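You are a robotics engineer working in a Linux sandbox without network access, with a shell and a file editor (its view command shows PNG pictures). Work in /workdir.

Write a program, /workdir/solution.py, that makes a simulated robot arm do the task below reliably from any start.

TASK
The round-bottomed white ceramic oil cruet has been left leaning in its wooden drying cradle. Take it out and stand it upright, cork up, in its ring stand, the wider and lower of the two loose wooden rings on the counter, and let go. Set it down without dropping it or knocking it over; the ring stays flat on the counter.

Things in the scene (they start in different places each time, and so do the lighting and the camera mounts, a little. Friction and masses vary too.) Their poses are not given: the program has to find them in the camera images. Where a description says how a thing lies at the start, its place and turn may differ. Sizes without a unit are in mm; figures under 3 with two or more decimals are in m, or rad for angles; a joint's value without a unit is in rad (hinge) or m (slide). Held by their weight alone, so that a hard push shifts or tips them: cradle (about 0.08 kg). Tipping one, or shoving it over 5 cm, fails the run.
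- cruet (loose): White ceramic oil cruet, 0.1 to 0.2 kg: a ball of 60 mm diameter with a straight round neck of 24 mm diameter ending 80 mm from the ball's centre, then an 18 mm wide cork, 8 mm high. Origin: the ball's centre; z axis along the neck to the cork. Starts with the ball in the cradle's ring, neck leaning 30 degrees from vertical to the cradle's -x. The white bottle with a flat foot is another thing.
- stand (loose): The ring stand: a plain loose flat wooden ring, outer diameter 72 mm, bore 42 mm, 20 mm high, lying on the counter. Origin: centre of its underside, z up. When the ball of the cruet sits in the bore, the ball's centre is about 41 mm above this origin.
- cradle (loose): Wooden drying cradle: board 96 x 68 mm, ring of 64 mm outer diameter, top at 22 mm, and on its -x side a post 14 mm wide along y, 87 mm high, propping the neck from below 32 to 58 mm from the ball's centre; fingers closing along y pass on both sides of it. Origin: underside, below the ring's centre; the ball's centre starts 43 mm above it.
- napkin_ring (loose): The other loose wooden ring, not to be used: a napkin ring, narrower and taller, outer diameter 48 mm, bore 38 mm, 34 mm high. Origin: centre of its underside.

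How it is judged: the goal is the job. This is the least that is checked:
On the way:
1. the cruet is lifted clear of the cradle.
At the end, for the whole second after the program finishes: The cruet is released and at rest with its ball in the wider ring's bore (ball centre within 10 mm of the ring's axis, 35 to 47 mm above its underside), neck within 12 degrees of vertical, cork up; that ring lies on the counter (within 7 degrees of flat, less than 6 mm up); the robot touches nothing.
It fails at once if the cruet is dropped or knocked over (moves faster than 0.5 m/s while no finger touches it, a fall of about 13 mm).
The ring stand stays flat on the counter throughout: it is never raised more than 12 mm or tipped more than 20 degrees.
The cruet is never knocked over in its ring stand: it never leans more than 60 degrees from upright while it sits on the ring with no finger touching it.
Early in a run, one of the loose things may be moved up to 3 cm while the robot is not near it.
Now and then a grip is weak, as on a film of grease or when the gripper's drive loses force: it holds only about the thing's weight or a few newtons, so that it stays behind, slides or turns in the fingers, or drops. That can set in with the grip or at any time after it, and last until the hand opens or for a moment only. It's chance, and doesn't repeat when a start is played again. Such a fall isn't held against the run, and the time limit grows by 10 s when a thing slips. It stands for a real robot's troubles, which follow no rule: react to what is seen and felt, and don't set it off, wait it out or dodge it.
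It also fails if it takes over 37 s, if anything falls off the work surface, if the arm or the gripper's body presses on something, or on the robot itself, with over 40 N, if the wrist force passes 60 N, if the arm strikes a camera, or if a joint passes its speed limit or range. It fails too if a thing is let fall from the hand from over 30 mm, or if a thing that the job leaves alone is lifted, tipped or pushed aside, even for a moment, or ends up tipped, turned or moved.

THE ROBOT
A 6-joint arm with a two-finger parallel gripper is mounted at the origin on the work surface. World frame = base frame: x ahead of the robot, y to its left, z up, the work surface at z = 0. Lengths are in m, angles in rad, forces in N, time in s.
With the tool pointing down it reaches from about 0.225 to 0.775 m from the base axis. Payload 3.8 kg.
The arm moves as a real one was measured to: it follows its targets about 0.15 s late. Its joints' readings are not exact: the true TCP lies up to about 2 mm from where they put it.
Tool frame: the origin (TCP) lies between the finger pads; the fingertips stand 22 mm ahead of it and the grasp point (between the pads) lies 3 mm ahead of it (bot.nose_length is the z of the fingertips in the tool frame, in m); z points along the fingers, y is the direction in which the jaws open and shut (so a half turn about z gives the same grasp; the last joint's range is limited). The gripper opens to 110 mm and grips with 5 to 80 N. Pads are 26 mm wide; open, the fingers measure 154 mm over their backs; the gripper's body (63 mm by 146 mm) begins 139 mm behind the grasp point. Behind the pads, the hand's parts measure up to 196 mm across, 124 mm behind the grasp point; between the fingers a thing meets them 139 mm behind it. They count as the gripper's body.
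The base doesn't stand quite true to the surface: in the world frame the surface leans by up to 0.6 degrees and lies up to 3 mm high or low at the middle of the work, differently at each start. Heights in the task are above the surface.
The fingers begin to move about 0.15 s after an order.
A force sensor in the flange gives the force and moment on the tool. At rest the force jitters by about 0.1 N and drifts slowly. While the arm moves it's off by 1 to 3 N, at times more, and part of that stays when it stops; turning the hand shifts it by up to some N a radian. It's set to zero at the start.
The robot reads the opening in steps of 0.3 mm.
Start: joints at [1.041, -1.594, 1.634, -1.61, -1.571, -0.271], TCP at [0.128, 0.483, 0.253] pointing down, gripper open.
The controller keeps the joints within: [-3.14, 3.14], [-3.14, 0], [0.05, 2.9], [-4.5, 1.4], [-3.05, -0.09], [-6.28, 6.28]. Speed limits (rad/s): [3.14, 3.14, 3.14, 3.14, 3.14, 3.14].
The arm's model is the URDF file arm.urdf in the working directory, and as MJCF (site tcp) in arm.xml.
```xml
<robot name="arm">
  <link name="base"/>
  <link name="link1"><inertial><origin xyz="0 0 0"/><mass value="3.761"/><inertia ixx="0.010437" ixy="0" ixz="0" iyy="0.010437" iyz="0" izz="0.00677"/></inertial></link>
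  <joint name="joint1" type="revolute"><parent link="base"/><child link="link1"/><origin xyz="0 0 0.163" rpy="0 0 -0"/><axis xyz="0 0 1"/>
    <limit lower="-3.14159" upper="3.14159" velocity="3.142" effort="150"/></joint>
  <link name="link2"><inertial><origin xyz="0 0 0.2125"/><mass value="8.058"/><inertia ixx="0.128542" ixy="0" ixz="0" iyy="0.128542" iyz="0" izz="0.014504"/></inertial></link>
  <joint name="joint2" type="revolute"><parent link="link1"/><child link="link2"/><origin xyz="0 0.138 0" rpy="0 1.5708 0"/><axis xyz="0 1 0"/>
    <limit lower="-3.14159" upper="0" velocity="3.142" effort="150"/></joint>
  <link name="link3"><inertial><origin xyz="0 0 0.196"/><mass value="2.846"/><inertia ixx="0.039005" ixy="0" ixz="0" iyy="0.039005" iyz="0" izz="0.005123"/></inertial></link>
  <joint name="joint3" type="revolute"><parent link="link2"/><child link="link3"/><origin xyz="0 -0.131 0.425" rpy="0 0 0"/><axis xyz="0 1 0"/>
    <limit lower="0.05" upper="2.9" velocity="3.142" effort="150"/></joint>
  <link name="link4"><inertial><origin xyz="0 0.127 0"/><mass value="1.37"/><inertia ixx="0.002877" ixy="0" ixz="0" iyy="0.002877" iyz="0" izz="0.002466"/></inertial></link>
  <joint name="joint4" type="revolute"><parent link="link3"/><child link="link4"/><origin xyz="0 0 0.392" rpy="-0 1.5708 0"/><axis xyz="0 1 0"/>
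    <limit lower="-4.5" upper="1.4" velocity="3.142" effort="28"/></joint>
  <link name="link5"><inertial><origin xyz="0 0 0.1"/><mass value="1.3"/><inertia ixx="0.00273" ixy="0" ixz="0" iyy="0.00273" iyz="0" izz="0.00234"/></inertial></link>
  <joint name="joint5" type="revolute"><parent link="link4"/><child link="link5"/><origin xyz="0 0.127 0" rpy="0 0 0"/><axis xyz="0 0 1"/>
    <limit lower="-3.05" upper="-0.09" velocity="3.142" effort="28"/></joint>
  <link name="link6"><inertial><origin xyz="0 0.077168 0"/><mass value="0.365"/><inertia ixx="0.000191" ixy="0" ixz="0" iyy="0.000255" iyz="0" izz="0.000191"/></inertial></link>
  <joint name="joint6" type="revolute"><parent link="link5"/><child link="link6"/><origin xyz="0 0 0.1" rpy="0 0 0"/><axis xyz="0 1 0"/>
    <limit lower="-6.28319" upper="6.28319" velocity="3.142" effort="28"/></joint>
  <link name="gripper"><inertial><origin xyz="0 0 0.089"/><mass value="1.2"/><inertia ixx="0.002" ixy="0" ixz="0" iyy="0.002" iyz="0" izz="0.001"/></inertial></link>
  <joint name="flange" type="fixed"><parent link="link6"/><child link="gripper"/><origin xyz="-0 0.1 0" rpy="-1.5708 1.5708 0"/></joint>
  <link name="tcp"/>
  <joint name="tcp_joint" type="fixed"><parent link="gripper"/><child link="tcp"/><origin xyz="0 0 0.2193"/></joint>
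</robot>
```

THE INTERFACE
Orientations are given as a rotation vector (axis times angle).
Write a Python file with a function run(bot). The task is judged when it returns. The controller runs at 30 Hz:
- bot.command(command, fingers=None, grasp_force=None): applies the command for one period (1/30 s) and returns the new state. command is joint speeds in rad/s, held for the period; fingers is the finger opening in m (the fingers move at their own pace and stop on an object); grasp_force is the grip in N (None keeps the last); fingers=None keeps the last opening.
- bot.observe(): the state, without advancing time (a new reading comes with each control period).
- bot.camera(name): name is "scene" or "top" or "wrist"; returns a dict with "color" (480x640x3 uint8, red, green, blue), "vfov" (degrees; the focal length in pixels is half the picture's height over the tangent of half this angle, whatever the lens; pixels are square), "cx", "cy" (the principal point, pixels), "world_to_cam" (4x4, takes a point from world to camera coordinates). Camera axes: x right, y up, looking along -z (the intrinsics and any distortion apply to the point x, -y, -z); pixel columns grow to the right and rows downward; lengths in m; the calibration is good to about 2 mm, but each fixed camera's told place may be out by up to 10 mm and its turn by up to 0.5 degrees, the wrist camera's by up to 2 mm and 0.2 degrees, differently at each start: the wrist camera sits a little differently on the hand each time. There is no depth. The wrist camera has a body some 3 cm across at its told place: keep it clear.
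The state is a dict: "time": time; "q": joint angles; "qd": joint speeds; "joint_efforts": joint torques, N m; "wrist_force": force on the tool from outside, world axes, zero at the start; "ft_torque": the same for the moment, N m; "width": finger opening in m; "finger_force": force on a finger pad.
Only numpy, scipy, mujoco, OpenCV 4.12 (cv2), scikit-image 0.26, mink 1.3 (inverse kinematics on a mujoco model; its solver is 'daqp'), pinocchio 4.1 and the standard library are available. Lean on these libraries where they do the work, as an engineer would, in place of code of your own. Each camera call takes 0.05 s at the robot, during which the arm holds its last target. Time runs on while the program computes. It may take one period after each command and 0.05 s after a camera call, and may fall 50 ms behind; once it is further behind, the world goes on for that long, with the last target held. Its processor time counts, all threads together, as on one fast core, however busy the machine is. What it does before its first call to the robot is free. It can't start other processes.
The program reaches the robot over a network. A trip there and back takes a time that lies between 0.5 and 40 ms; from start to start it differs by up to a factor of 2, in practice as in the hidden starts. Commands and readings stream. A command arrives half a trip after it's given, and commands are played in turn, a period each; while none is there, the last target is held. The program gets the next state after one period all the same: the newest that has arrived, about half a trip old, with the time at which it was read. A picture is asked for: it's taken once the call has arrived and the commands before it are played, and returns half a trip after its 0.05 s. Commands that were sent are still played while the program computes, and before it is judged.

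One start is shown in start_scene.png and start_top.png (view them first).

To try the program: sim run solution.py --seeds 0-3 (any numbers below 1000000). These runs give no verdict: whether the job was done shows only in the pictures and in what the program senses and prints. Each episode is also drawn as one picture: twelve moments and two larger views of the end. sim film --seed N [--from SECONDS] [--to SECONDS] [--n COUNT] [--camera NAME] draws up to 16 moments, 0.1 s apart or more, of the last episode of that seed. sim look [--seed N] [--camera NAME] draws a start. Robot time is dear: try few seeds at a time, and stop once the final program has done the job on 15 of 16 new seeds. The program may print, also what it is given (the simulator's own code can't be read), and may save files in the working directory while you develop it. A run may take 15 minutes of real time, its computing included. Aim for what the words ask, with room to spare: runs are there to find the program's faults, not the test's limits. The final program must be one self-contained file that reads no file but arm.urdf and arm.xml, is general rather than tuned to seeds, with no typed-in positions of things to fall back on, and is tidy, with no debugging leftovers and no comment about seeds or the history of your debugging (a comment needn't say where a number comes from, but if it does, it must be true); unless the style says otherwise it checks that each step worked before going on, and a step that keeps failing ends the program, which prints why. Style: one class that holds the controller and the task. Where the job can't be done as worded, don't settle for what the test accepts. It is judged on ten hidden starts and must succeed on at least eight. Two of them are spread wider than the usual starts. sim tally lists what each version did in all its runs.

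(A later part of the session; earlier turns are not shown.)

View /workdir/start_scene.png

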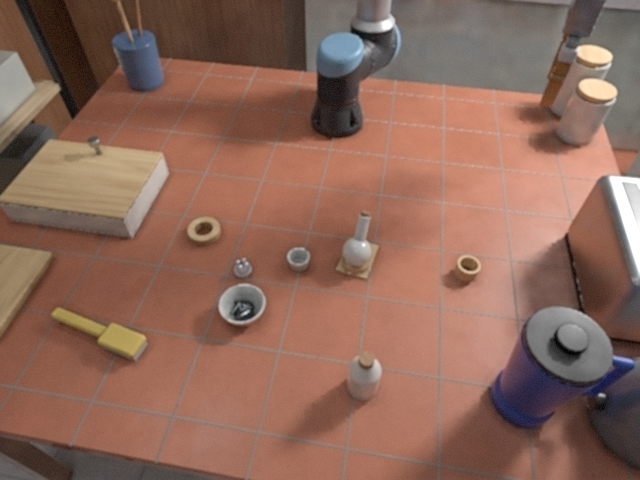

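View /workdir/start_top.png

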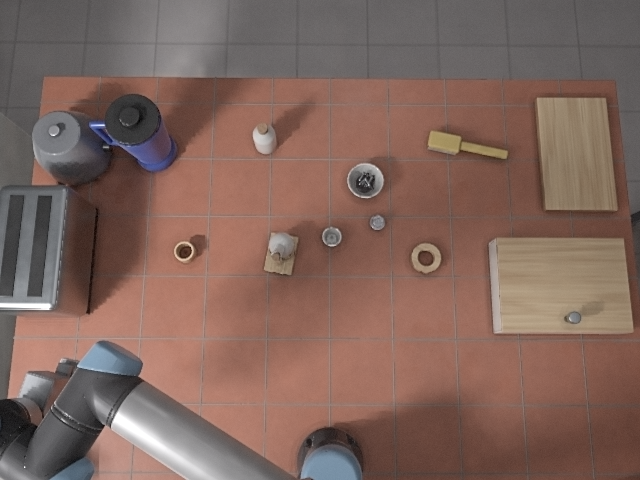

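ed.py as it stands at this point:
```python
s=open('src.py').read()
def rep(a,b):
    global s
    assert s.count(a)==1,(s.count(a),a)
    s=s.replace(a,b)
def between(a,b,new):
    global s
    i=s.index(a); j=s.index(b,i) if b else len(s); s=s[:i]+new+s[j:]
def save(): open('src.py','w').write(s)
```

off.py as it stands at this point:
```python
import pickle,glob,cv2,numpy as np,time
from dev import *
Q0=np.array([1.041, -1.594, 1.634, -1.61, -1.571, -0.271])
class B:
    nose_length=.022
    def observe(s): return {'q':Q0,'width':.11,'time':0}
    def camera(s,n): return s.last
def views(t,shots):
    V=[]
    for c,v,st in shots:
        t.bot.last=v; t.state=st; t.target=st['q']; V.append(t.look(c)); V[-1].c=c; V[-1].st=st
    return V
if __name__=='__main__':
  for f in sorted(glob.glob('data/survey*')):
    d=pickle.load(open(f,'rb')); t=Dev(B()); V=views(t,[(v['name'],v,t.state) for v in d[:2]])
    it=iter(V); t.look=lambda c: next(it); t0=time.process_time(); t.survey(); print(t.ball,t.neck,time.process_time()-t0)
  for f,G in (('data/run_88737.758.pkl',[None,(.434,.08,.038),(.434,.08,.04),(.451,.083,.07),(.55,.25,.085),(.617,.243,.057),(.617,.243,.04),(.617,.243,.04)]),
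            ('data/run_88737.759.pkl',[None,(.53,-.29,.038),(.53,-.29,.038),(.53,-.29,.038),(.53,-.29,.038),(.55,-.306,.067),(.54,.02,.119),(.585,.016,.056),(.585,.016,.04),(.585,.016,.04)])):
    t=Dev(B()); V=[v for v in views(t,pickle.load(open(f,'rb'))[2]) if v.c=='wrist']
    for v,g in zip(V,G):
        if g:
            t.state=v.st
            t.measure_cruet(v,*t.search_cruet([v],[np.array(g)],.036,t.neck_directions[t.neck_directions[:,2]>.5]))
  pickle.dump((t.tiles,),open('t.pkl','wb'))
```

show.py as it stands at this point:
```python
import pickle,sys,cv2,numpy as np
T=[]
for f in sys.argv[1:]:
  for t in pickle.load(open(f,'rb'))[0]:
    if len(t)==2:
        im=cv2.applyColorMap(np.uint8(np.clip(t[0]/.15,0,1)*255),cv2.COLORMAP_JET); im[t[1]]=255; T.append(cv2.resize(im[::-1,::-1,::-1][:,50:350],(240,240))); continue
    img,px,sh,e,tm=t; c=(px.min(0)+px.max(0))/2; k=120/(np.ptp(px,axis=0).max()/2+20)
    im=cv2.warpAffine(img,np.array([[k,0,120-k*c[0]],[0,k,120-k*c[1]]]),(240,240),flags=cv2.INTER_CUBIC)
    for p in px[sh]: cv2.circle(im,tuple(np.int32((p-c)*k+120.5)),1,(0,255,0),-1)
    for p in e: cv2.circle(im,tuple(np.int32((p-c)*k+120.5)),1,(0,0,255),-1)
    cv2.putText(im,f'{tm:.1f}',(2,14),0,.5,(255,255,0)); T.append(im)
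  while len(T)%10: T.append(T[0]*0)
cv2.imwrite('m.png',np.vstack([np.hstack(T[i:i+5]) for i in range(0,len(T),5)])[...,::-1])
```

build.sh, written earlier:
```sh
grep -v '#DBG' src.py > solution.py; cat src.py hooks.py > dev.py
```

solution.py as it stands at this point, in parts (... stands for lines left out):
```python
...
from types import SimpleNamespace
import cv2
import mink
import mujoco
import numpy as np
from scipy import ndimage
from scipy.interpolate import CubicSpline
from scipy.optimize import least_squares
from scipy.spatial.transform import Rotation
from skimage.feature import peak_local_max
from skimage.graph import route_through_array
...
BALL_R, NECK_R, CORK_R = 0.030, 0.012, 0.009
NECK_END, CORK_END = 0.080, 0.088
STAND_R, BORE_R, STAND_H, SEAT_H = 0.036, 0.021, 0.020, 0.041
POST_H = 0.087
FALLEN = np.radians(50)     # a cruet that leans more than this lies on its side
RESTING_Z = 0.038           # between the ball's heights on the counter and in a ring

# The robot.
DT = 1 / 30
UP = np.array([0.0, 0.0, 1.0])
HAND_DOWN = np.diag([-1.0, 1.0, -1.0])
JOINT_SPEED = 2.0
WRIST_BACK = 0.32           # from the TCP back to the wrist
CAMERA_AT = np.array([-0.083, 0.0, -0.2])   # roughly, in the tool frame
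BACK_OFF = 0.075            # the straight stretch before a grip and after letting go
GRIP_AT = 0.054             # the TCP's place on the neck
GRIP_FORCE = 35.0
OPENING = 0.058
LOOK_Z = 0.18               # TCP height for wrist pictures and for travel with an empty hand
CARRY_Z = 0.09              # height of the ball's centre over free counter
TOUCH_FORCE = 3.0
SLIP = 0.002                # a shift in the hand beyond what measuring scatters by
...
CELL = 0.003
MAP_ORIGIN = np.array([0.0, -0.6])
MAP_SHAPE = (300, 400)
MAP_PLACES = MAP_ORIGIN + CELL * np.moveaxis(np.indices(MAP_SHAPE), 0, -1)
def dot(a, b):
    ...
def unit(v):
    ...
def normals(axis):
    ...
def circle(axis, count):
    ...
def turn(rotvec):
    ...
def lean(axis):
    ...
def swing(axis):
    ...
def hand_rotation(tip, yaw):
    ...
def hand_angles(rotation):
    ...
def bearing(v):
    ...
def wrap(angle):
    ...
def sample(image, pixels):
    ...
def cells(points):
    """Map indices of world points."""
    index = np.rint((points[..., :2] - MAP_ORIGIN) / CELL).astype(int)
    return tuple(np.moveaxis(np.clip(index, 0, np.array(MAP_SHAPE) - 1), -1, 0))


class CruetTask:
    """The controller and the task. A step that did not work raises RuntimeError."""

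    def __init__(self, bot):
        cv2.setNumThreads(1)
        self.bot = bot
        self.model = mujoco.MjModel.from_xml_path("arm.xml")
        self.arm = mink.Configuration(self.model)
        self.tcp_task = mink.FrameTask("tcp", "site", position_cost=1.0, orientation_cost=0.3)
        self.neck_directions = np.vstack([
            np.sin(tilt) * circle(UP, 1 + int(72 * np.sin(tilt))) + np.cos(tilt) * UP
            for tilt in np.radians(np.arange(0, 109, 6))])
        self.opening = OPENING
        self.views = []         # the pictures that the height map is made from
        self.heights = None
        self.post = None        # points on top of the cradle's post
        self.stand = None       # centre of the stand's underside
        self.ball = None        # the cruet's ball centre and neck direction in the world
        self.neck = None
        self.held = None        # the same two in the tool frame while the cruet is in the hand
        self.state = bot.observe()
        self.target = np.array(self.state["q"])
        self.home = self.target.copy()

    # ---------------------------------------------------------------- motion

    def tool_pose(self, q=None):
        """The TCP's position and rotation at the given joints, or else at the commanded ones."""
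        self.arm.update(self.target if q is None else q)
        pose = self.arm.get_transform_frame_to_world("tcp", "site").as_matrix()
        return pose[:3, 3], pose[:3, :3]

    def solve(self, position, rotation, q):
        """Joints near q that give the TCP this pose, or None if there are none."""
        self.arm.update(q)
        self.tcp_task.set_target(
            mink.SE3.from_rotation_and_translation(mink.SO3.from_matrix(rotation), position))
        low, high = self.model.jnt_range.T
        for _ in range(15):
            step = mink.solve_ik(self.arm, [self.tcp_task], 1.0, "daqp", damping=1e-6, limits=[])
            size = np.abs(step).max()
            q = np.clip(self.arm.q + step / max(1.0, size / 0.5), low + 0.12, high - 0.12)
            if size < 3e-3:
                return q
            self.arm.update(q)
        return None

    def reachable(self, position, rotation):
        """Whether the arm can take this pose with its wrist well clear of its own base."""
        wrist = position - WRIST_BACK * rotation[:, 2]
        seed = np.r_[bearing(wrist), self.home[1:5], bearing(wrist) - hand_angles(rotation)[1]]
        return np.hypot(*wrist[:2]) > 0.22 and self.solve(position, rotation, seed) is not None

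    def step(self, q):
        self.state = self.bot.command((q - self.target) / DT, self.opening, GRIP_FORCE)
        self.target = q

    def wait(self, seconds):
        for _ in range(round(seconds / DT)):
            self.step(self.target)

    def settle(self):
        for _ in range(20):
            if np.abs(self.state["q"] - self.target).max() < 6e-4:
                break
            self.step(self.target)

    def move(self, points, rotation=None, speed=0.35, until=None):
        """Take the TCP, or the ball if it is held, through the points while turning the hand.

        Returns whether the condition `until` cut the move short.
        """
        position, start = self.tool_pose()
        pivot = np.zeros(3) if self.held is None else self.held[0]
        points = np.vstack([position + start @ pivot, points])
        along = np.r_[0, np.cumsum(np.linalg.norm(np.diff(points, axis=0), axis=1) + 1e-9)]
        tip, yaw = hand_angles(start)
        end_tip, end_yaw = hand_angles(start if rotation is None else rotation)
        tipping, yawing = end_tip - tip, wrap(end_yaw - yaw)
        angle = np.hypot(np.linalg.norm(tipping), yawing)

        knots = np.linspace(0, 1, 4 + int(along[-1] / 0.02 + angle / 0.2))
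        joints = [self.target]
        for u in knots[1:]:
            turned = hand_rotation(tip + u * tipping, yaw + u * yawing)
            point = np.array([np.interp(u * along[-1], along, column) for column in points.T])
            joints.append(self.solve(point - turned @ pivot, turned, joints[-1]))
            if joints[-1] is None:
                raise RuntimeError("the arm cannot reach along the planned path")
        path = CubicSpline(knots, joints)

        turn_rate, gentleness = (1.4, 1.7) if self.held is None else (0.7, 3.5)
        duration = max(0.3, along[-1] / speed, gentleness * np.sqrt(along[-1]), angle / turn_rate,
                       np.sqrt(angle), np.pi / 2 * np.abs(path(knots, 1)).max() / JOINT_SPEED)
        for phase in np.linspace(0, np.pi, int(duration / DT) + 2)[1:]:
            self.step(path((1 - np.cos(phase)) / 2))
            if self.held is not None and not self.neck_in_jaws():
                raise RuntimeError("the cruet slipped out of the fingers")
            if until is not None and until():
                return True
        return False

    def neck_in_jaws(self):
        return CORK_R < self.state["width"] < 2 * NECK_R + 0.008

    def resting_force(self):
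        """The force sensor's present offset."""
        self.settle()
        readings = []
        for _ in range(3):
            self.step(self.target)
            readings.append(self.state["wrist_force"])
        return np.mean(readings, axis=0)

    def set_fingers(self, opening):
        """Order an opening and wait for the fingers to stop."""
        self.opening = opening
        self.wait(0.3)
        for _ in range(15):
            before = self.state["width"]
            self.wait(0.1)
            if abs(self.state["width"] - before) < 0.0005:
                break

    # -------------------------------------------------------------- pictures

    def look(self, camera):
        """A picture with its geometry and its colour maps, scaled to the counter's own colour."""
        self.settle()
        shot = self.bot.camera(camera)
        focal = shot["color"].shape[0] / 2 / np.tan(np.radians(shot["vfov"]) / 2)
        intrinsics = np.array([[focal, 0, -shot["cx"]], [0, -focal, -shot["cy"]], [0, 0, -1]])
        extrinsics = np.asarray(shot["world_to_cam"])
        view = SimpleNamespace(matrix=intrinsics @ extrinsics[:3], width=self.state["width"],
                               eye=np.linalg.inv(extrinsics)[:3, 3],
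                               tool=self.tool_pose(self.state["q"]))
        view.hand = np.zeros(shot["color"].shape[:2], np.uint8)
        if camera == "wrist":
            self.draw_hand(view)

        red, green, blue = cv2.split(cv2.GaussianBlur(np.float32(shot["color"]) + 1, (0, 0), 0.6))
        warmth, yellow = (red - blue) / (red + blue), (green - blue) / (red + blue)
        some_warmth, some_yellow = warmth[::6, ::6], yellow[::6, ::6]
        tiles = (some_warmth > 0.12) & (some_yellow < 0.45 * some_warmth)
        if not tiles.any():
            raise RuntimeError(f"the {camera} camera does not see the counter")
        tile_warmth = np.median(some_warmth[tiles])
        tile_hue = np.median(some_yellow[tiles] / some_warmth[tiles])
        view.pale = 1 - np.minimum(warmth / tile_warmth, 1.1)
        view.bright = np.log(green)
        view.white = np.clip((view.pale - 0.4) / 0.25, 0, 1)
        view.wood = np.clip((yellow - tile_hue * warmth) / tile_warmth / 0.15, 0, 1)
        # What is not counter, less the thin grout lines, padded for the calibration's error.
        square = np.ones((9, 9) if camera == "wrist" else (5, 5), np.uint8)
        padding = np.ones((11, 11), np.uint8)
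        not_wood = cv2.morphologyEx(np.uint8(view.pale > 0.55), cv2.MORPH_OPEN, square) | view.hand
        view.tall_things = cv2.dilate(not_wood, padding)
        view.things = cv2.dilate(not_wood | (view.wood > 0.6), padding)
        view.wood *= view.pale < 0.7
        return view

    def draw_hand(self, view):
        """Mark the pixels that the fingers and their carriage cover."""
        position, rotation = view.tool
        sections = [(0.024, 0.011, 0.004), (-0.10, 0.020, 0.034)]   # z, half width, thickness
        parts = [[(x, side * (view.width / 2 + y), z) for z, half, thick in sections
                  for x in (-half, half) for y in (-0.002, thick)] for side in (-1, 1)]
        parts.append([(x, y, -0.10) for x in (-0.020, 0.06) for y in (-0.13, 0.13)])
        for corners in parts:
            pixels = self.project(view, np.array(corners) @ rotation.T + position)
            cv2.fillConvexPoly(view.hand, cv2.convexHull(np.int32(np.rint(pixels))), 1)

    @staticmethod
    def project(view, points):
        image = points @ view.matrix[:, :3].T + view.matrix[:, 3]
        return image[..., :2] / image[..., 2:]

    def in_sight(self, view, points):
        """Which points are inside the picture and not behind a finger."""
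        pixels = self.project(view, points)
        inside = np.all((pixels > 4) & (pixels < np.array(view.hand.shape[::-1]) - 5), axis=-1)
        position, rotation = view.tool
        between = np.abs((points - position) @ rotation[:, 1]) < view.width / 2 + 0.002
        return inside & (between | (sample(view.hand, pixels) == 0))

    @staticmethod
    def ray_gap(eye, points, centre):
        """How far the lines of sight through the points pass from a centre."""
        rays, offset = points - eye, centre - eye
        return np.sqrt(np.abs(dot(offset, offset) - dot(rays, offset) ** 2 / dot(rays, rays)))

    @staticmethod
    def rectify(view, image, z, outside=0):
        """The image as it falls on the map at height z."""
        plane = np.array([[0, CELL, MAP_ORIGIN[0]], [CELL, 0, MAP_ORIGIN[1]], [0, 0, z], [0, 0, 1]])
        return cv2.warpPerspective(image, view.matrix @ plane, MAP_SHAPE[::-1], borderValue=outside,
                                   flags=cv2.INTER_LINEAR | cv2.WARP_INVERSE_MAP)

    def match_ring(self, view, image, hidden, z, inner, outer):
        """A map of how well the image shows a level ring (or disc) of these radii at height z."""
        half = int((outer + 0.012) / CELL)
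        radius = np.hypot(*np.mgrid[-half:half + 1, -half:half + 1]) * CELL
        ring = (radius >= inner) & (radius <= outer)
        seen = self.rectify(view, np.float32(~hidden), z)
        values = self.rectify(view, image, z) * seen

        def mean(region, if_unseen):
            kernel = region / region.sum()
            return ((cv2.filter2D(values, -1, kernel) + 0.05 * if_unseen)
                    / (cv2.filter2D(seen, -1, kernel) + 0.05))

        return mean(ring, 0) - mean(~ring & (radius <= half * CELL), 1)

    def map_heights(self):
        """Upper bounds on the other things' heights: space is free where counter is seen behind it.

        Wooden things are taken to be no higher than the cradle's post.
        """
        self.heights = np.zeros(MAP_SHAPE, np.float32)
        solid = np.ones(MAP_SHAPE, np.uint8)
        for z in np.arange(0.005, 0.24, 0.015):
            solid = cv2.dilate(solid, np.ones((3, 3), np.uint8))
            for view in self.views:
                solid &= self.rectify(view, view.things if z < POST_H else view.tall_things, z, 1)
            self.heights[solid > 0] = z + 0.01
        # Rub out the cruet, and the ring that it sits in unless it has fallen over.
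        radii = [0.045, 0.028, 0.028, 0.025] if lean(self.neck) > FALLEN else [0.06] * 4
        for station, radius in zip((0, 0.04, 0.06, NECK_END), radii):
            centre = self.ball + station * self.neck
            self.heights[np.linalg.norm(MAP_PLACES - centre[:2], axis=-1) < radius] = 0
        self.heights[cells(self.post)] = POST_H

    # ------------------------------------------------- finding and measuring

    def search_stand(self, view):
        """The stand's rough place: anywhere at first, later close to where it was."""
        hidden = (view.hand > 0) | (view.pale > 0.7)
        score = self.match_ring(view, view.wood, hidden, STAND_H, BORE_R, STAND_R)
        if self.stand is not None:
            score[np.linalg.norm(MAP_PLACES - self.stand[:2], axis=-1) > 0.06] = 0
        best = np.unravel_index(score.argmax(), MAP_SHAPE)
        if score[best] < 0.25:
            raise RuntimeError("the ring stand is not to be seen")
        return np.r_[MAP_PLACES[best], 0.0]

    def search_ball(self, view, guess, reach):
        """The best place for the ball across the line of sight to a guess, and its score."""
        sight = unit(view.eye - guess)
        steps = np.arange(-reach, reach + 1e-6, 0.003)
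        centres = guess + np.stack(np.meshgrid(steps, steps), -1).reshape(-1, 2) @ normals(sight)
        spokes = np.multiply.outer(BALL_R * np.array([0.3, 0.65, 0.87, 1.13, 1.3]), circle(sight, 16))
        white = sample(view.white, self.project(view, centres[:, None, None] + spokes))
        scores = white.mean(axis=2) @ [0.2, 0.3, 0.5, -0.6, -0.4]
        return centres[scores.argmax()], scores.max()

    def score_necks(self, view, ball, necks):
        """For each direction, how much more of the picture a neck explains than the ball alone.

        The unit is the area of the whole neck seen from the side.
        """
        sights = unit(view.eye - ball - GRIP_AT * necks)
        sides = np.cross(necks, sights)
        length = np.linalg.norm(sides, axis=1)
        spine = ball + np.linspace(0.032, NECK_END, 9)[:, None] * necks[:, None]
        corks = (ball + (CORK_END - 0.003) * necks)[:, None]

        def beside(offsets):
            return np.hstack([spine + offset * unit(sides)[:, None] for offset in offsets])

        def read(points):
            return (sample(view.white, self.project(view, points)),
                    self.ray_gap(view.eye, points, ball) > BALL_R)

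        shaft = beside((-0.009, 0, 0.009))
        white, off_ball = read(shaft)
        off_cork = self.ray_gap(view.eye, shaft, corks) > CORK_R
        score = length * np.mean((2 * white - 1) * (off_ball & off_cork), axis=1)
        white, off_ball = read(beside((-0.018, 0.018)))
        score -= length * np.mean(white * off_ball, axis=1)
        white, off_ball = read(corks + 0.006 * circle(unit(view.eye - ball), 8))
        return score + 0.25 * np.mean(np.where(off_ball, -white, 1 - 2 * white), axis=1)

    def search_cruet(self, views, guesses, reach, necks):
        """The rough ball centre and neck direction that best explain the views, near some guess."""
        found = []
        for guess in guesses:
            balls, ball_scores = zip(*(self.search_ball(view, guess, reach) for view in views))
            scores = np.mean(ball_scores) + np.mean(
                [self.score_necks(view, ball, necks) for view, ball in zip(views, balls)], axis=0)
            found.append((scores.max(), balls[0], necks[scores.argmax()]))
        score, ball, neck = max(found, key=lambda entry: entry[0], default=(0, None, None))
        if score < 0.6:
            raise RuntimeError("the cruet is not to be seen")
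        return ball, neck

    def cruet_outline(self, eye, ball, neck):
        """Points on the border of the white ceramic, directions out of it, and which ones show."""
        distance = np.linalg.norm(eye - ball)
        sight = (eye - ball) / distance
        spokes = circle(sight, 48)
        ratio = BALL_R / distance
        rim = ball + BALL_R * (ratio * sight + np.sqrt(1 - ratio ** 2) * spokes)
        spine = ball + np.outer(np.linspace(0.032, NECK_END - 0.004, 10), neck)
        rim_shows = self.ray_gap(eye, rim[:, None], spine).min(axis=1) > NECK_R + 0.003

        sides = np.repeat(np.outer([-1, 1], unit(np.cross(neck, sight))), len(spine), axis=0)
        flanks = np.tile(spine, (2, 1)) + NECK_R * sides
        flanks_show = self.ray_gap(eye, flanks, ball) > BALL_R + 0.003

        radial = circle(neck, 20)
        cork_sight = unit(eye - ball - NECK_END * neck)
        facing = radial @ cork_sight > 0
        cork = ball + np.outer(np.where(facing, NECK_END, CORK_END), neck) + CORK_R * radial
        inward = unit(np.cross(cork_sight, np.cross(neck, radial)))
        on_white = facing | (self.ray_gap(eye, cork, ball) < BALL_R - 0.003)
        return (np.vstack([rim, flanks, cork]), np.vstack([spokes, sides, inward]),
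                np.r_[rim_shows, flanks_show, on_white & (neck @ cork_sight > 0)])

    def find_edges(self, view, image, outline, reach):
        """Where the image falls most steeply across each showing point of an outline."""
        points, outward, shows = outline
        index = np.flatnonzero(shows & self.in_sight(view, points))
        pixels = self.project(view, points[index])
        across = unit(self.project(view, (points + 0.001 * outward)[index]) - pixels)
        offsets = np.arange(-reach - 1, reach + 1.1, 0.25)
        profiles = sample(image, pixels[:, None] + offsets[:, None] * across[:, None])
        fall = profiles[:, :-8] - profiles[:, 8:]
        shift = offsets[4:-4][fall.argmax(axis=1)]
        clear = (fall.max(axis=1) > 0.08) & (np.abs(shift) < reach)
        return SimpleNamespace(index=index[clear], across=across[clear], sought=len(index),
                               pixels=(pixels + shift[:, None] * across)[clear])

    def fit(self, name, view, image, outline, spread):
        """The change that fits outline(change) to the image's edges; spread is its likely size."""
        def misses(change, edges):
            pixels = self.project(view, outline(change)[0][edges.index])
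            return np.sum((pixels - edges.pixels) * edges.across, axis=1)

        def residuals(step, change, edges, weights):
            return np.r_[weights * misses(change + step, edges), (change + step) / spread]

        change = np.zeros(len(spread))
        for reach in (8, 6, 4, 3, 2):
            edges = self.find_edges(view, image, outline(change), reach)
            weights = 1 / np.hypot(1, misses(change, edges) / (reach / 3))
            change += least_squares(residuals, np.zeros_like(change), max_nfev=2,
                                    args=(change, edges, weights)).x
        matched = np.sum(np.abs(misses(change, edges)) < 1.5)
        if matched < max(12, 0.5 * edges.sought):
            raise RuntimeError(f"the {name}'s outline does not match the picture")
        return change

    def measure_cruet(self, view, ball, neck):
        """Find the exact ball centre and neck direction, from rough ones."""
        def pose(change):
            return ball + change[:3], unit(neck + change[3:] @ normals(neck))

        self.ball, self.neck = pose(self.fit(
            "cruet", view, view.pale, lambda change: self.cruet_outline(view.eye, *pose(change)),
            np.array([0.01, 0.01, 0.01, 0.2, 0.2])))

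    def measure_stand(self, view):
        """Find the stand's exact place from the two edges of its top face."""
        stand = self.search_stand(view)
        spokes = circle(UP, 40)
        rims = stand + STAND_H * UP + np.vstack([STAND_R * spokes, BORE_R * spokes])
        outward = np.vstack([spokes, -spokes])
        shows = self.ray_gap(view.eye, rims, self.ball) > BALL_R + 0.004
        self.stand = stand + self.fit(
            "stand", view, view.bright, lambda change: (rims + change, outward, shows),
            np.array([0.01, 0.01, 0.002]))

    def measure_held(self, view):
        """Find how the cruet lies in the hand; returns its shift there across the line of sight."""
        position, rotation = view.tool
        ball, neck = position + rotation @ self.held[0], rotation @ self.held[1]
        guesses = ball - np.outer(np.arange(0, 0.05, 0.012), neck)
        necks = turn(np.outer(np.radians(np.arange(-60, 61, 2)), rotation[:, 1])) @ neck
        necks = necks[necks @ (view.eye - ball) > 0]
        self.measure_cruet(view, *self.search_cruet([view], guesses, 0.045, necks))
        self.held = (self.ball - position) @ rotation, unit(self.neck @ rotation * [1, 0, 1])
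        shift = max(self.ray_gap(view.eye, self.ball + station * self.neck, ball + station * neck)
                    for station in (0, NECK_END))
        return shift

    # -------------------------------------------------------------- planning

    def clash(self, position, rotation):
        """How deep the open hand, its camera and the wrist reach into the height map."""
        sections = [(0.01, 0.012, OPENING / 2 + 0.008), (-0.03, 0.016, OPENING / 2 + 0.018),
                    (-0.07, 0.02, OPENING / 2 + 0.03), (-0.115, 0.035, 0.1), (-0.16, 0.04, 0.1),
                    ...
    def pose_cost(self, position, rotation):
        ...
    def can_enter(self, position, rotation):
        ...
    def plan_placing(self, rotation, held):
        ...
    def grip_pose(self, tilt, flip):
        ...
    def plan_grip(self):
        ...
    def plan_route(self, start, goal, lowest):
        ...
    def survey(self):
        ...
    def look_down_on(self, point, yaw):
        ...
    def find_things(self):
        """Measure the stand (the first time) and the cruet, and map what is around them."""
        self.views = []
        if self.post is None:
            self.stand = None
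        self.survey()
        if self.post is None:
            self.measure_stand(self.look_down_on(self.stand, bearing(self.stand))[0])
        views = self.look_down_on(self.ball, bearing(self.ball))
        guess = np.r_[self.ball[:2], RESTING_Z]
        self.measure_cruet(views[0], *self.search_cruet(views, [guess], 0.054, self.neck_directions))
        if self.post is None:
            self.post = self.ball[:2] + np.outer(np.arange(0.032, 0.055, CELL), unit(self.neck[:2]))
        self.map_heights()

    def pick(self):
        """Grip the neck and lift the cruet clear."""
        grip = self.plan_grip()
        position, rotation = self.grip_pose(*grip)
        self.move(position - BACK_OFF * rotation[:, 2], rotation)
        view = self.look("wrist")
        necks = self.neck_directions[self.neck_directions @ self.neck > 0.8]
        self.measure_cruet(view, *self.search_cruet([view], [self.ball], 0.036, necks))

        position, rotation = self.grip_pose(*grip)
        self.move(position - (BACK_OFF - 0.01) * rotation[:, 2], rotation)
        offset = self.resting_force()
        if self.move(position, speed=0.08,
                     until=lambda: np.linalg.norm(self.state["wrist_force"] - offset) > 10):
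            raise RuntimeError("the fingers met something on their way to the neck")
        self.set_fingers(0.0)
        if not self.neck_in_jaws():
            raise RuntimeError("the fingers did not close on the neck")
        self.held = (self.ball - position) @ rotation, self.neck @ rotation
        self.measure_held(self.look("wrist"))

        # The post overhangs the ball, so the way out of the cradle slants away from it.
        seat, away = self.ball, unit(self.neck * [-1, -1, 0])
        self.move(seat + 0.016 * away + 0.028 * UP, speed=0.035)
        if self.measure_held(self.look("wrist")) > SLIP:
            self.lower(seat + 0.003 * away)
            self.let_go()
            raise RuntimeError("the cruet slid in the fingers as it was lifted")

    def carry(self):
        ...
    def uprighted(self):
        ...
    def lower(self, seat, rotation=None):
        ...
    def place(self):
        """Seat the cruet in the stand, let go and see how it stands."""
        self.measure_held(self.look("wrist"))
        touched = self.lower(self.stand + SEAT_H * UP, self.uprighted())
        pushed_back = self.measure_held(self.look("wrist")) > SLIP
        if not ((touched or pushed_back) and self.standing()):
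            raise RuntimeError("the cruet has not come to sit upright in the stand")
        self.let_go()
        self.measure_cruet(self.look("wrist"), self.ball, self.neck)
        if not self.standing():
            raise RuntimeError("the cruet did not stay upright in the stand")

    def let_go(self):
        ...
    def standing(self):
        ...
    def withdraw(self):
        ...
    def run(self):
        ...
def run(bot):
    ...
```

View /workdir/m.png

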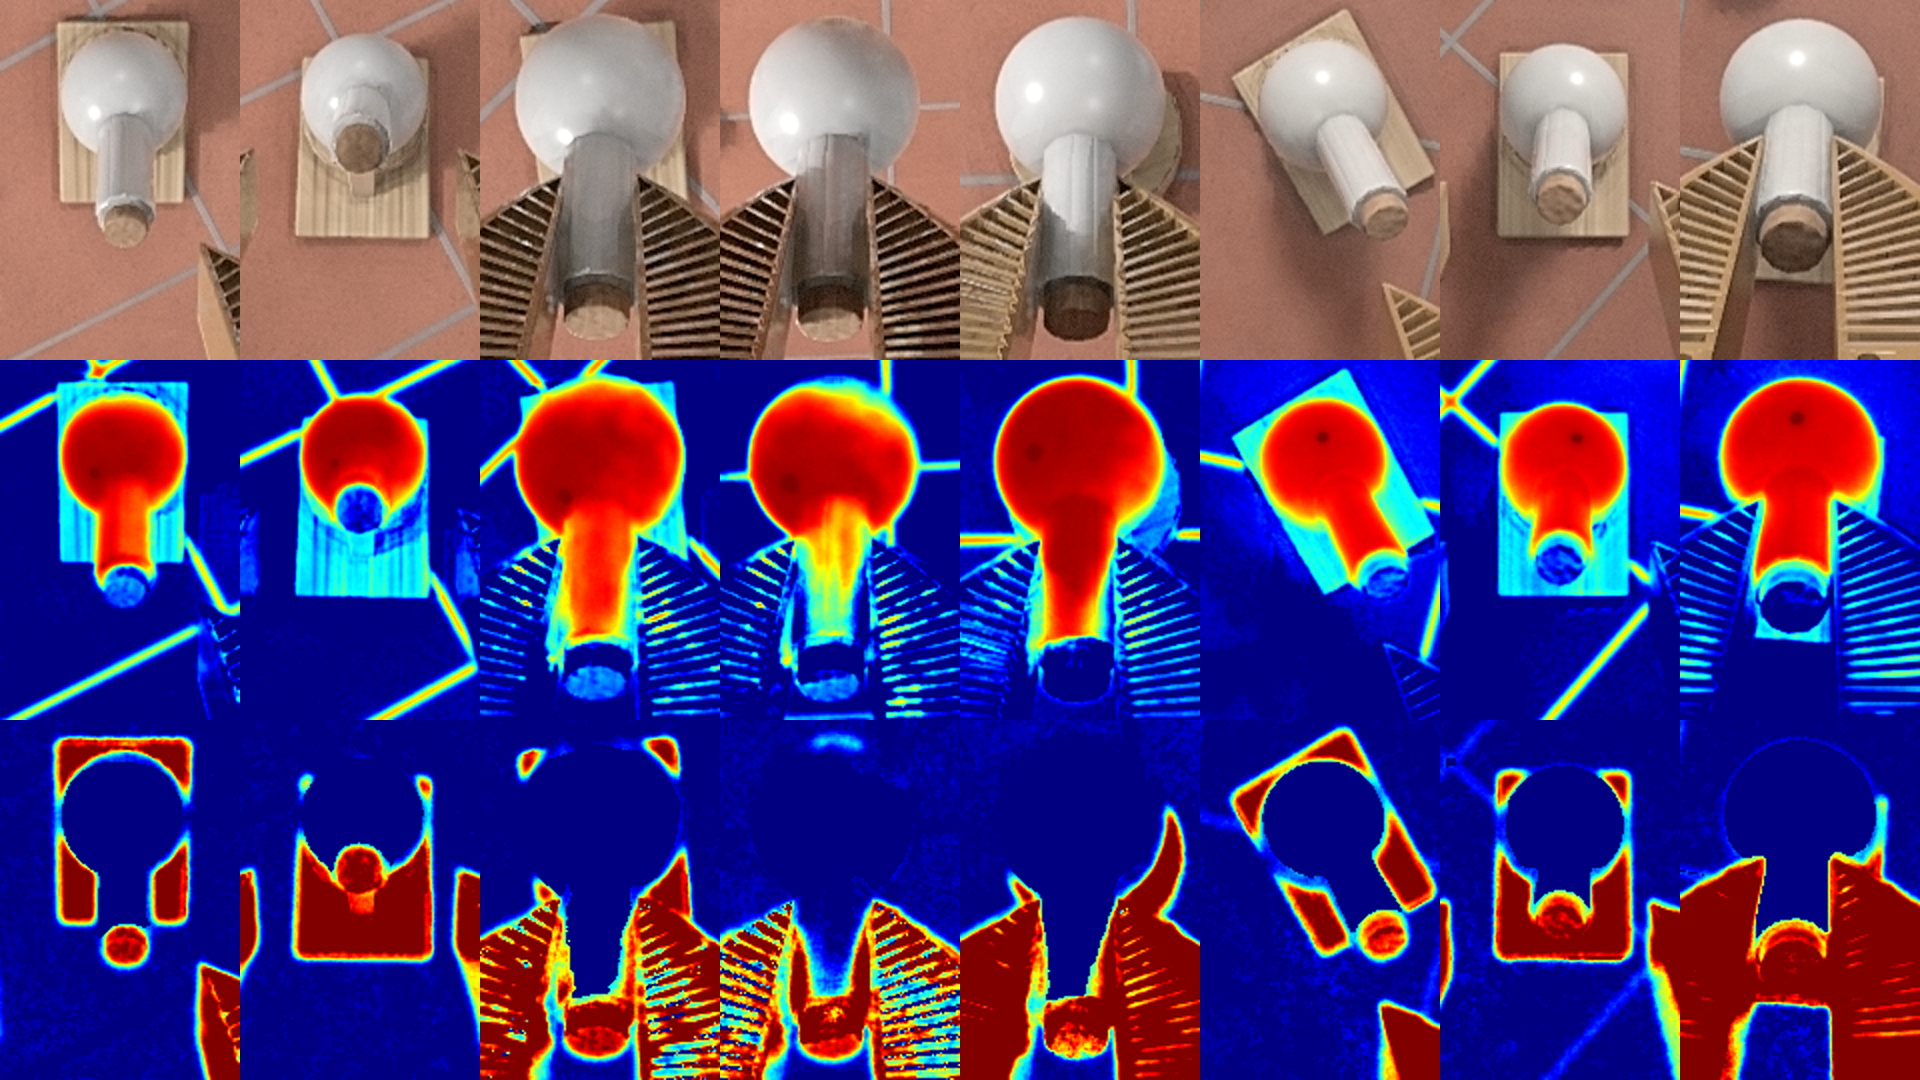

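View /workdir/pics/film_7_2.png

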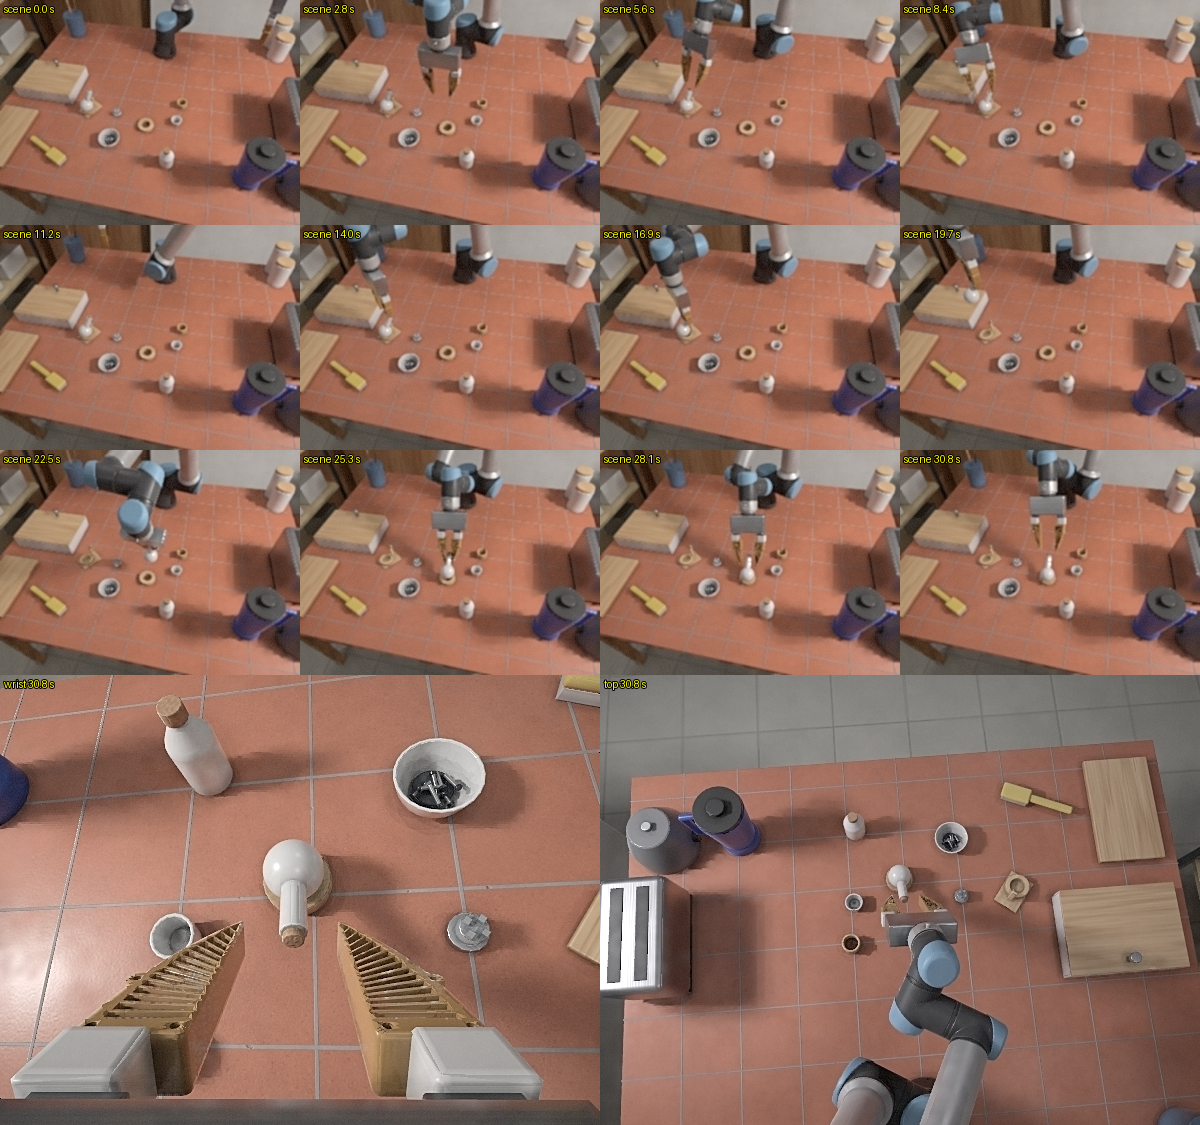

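```bash
cd /workdir; python - <<'E'
from ed import *
between("        view.pale = 1 -","        # What is not counter",'''        woodiness = (yellow - tile_hue * warmth) / tile_warmth
        view.pale = 1 - warmth / tile_warmth
        view.ceramic = np.maximum(view.pale - 2 * np.maximum(woodiness, 0), -0.1)
        view.white = np.clip((view.ceramic - 0.25) / 0.3, 0, 1)
        view.wood = np.clip(woodiness / 0.15, 0, 1)
        view.bright = np.log(green)

''')
rep("sought=len(index),","sought=index,")
between("    def fit(","    def measure_stand",'''    def fit(self, name, view, image, outline, spread, parts):
        """The change that fits outline(change) to the image's edges; spread is its likely size.

        Each of the parts, slices of the outline's points, has to be borne out by the picture.
        """
        def misses(change, edges):
            pixels = self.project(view, outline(change)[0][edges.index])
            return dot(pixels - edges.pixels, edges.across)

        def residuals(step, change, edges, weights):
            return np.r_[weights * misses(change + step, edges), (change + step) / spread]

        change = np.zeros(len(spread))
        for reach in (10, 7, 5, 3, 3):
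            edges = self.find_edges(view, image, outline(change), reach)
            weights = 1 / np.hypot(1, misses(change, edges) / (reach / 4))
            change += least_squares(residuals, np.zeros_like(change), max_nfev=2,
                                    args=(change, edges, weights)).x
        matched = edges.index[np.abs(misses(change, edges)) < 1.5]
        print('   fit', name, [(int(np.isin(matched, p).sum()), int(np.isin(edges.sought, p).sum())) for p in parts], change) #DBG
        self.dbg(view, outline(change), edges) #DBG
        for part in parts:
            if np.isin(matched, part).sum() < max(4, 0.35 * np.isin(edges.sought, part).sum()):
                raise RuntimeError(f"the {name}'s outline does not match the picture")
        return change

    def measure_cruet(self, view, ball, neck, parts=(BALL_POINTS, NECK_POINTS)):
        """Find the exact ball centre and neck direction, from rough ones."""
        def pose(change):
            return ball + change[:3], unit(neck + change[3:] @ normals(neck))

        self.ball, self.neck = pose(self.fit(
            "cruet", view, view.ceramic, lambda change: self.cruet_outline(view.eye, *pose(change)),
            np.array([0.01, 0.01, 0.01, 0.2, 0.2]), parts))
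        print(f"{self.state['time']:.2f} cruet", self.ball, np.degrees([lean(self.neck), bearing(self.neck)])) #DBG

''')
rep("slices of the outline's points","ranges of the outline's points")
rep("np.array([0.01, 0.01, 0.002]))","np.array([0.01, 0.01, 0.002]), [range(len(rims))])")
rep("spokes = circle(sight, 48)","spokes = circle(sight, len(BALL_POINTS))")
rep("\n# The robot.","BALL_POINTS, NECK_POINTS = range(48), range(48, 88)    # the two parts of the cruet's outline\n\n# The robot.")
between("    def measure_held","    # -------------------------------------------------------------- planning",'''    def track_held(self, view):
        """Whether the cruet has moved in the hand; if it has, find how it lies there now."""
        position, rotation = view.tool
        ball, neck = position + rotation @ self.held[0], rotation @ self.held[1]
        pads = ball + neck * (neck @ (position - ball))
        found = [self.search_ball(view, ball - slide * neck, 0.054) for slide in (0, 0.015, 0.03, 0.045)]
        rough = max(found, key=lambda entry: entry[1])[0]
        self.measure_cruet(view, rough, unit(pads - rough), [BALL_POINTS])
        # One camera judges distance several times worse than direction.
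        farther = np.linalg.norm(self.ball - view.eye) - np.linalg.norm(ball - view.eye)
        moved = self.ray_gap(view.eye, self.ball, ball) > SLIP or abs(farther) > 4 * SLIP
        print('   shift', self.ray_gap(view.eye, self.ball, ball), farther, moved) #DBG
        if moved:
            # The neck still has to pass between the pads.
            through = rotation @ unit((pads - self.ball) @ rotation * [1, 0, 1])
            necks = turn(np.outer(np.radians(np.arange(-12, 13)), rotation[:, 1])) @ through
            neck = necks[self.score_necks(view, self.ball, necks).argmax()]
            self.measure_cruet(view, self.ball, neck, [BALL_POINTS])
        else:
            self.neck = neck
        self.held = (self.ball - position) @ rotation, unit(self.neck @ rotation * [1, 0, 1])
        print('   held', self.held, self.state['width'], self.state['finger_force']) #DBG
        return moved

''')
import ed
ed.s=ed.s.replace("measure_held","track_held").replace('''self.look("wrist")) > SLIP''','''self.look("wrist"))''')
rep('''        self.measure_cruet(self.look("wrist"), self.ball, self.neck)
''','''        self.find_cruet([self.look("wrist"), self.look("scene")], self.ball)
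''')
rep('''        guess = np.r_[self.ball[:2], RESTING_Z]
        self.measure_cruet(views[0], *self.search_cruet(views, [guess], 0.054, self.neck_directions))
''','''        self.find_cruet(views, np.r_[self.ball[:2], RESTING_Z])
''')
rep('''    def measure_stand''','''    def find_cruet(self, views, guess):
        """Measure the cruet in the first view, assuming nothing about its neck's direction."""
        self.measure_cruet(views[0], *self.search_cruet(views, [guess], 0.054, self.neck_directions))

    def measure_stand''')
save()
E
sh build.sh; python off.py; python show.py t.pkl
```

View /workdir/m.png

```text
   cruet scores [1.1599 0.7637 0.6244]
   stand score 0.47046816 0.29831922
[ 0.549 -0.294  0.038] [-0.433  0.25   0.866] 0.15958603999999998
   cruet scores [1.1597 0.5931 0.5794]
   stand score 0.41176257 0.29296368
[ 0.5491 -0.027   0.0373] [-0.4698 -0.171   0.866 ] 0.15117022000000002
   cruet scores [1.2863 0.6319 0.6067]
   stand score 0.497 0.31620574
[0.432 0.093 0.038] [-0.383  -0.3214  0.866 ] 0.16541375000000014
   cruet scores [1.0973 0.601  0.5893]
   stand score 0.46781906 0.29262775
[ 0.672 -0.147  0.038] [-0.549  0.21   0.809] 0.16523686999999998
   cruet scores [1.171]
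   fit cruet [(32, 39), (22, 22)] [-0.0018 -0.0003  0.002   0.0239 -0.0216]
3.27 cruet [0.4322 0.0797 0.04  ] [  29.7983 -136.3266]
   cruet scores [0.9471]
   fit cruet [(32, 38), (11, 16)] [ 0.0005  0.0005  0.003  -0.061  -0.0071]
4.81 cruet [0.4315 0.0776 0.0425] [  27.5015 -168.714 ]
   cruet scores [0.9853]
   fit cruet [(29, 34), (8, 15)] [-0.0021  0.0006 -0.0003  0.0092  0.0017]
8.67 cruet [0.4519 0.0836 0.0699] [  29.4656 -170.0118]
   cruet scores [0.9291]
   fit cruet [(34, 34), (11, 15)] [-0.0017  0.0024  0.0003  0.0617 -0.0039]
11.33 cruet [0.551  0.2494 0.0842] [   2.4768 -174.8667]
   cruet scores [0.9706]
   fit cruet [(31, 34), (10, 15)] [ 0.001  -0.0002  0.0004  0.0046  0.0019]
12.69 cruet [0.618  0.2428 0.0574] [ 0.2839 23.0689]
   cruet scores [0.939]
   fit cruet [(31, 34), (10, 15)] [-0.0024  0.0028 -0.0008  0.0833 -0.0727]
15.03 cruet [0.6173 0.2427 0.0379] [ 0.5169 10.1981]
   cruet scores [0.9907]
   fit cruet [(35, 39), (16, 16)] [ 0.0004 -0.0006 -0.0009  0.0193 -0.0081]
16.79 cruet [0.6174 0.2424 0.0391] [  1.1984 -22.7485]
   cruet scores [1.1336]
   fit cruet [(39, 40), (17, 24)] [-0.0011 -0.0016  0.0024  0.1644 -0.0636]
3.74 cruet [ 0.5319 -0.2916  0.04  ] [ 32.0438 152.7939]
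   cruet scores [0.9273]
   fit cruet [(32, 38), (10, 10)] [-0.0007 -0.0021 -0.0014  0.0164  0.0696]
5.22 cruet [ 0.5322 -0.2921  0.0374] [ 30.7245 152.0353]
   cruet scores [1.2356]
   fit cruet [(37, 39), (24, 24)] [-0.0012 -0.0001  0.0033  0.0075  0.0254]
13.07 cruet [ 0.5377 -0.296   0.0398] [ 30.6325 137.2698]
   cruet scores [1.2614]
   fit cruet [(38, 39), (21, 24)] [-0.0007  0.0005  0.0031  0.0423 -0.0833]
14.22 cruet [ 0.5382 -0.2954  0.039 ] [ 30.9328 136.9881]
   cruet scores [0.9829]
   fit cruet [(34, 38), (13, 22)] [ 0.0008 -0.0001 -0.0006  0.0447 -0.0893]
17.49 cruet [ 0.5508 -0.3061  0.0664] [ 30.5979 137.2909]
   cruet scores [0.9207]
   fit cruet [(31, 37), (7, 14)] [ 0.     -0.0005 -0.0002 -0.0037 -0.0033]
22.48 cruet [0.5401 0.0225 0.119 ] [ 11.8867 -25.2622]
   cruet scores [1.0381]
   fit cruet [(37, 39), (12, 18)] [-0.0031 -0.0024 -0.0007 -0.0265  0.0438]
25.04 cruet [0.5847 0.0165 0.0567] [  61.1597 -174.519 ]
   cruet scores [0.9716]
   fit cruet [(38, 39), (12, 20)] [ 0.0005  0.0002 -0.0025 -0.036   0.0318]
27.68 cruet [0.5855 0.0162 0.0375] [  61.7874 -173.8197]
   cruet scores [0.9927]
   fit cruet [(38, 39), (21, 24)] [-0.002   0.     -0.004  -0.0514  0.0523]
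29.48 cruet [0.5858 0.0159 0.0371] [  62.5162 -175.2563]
```

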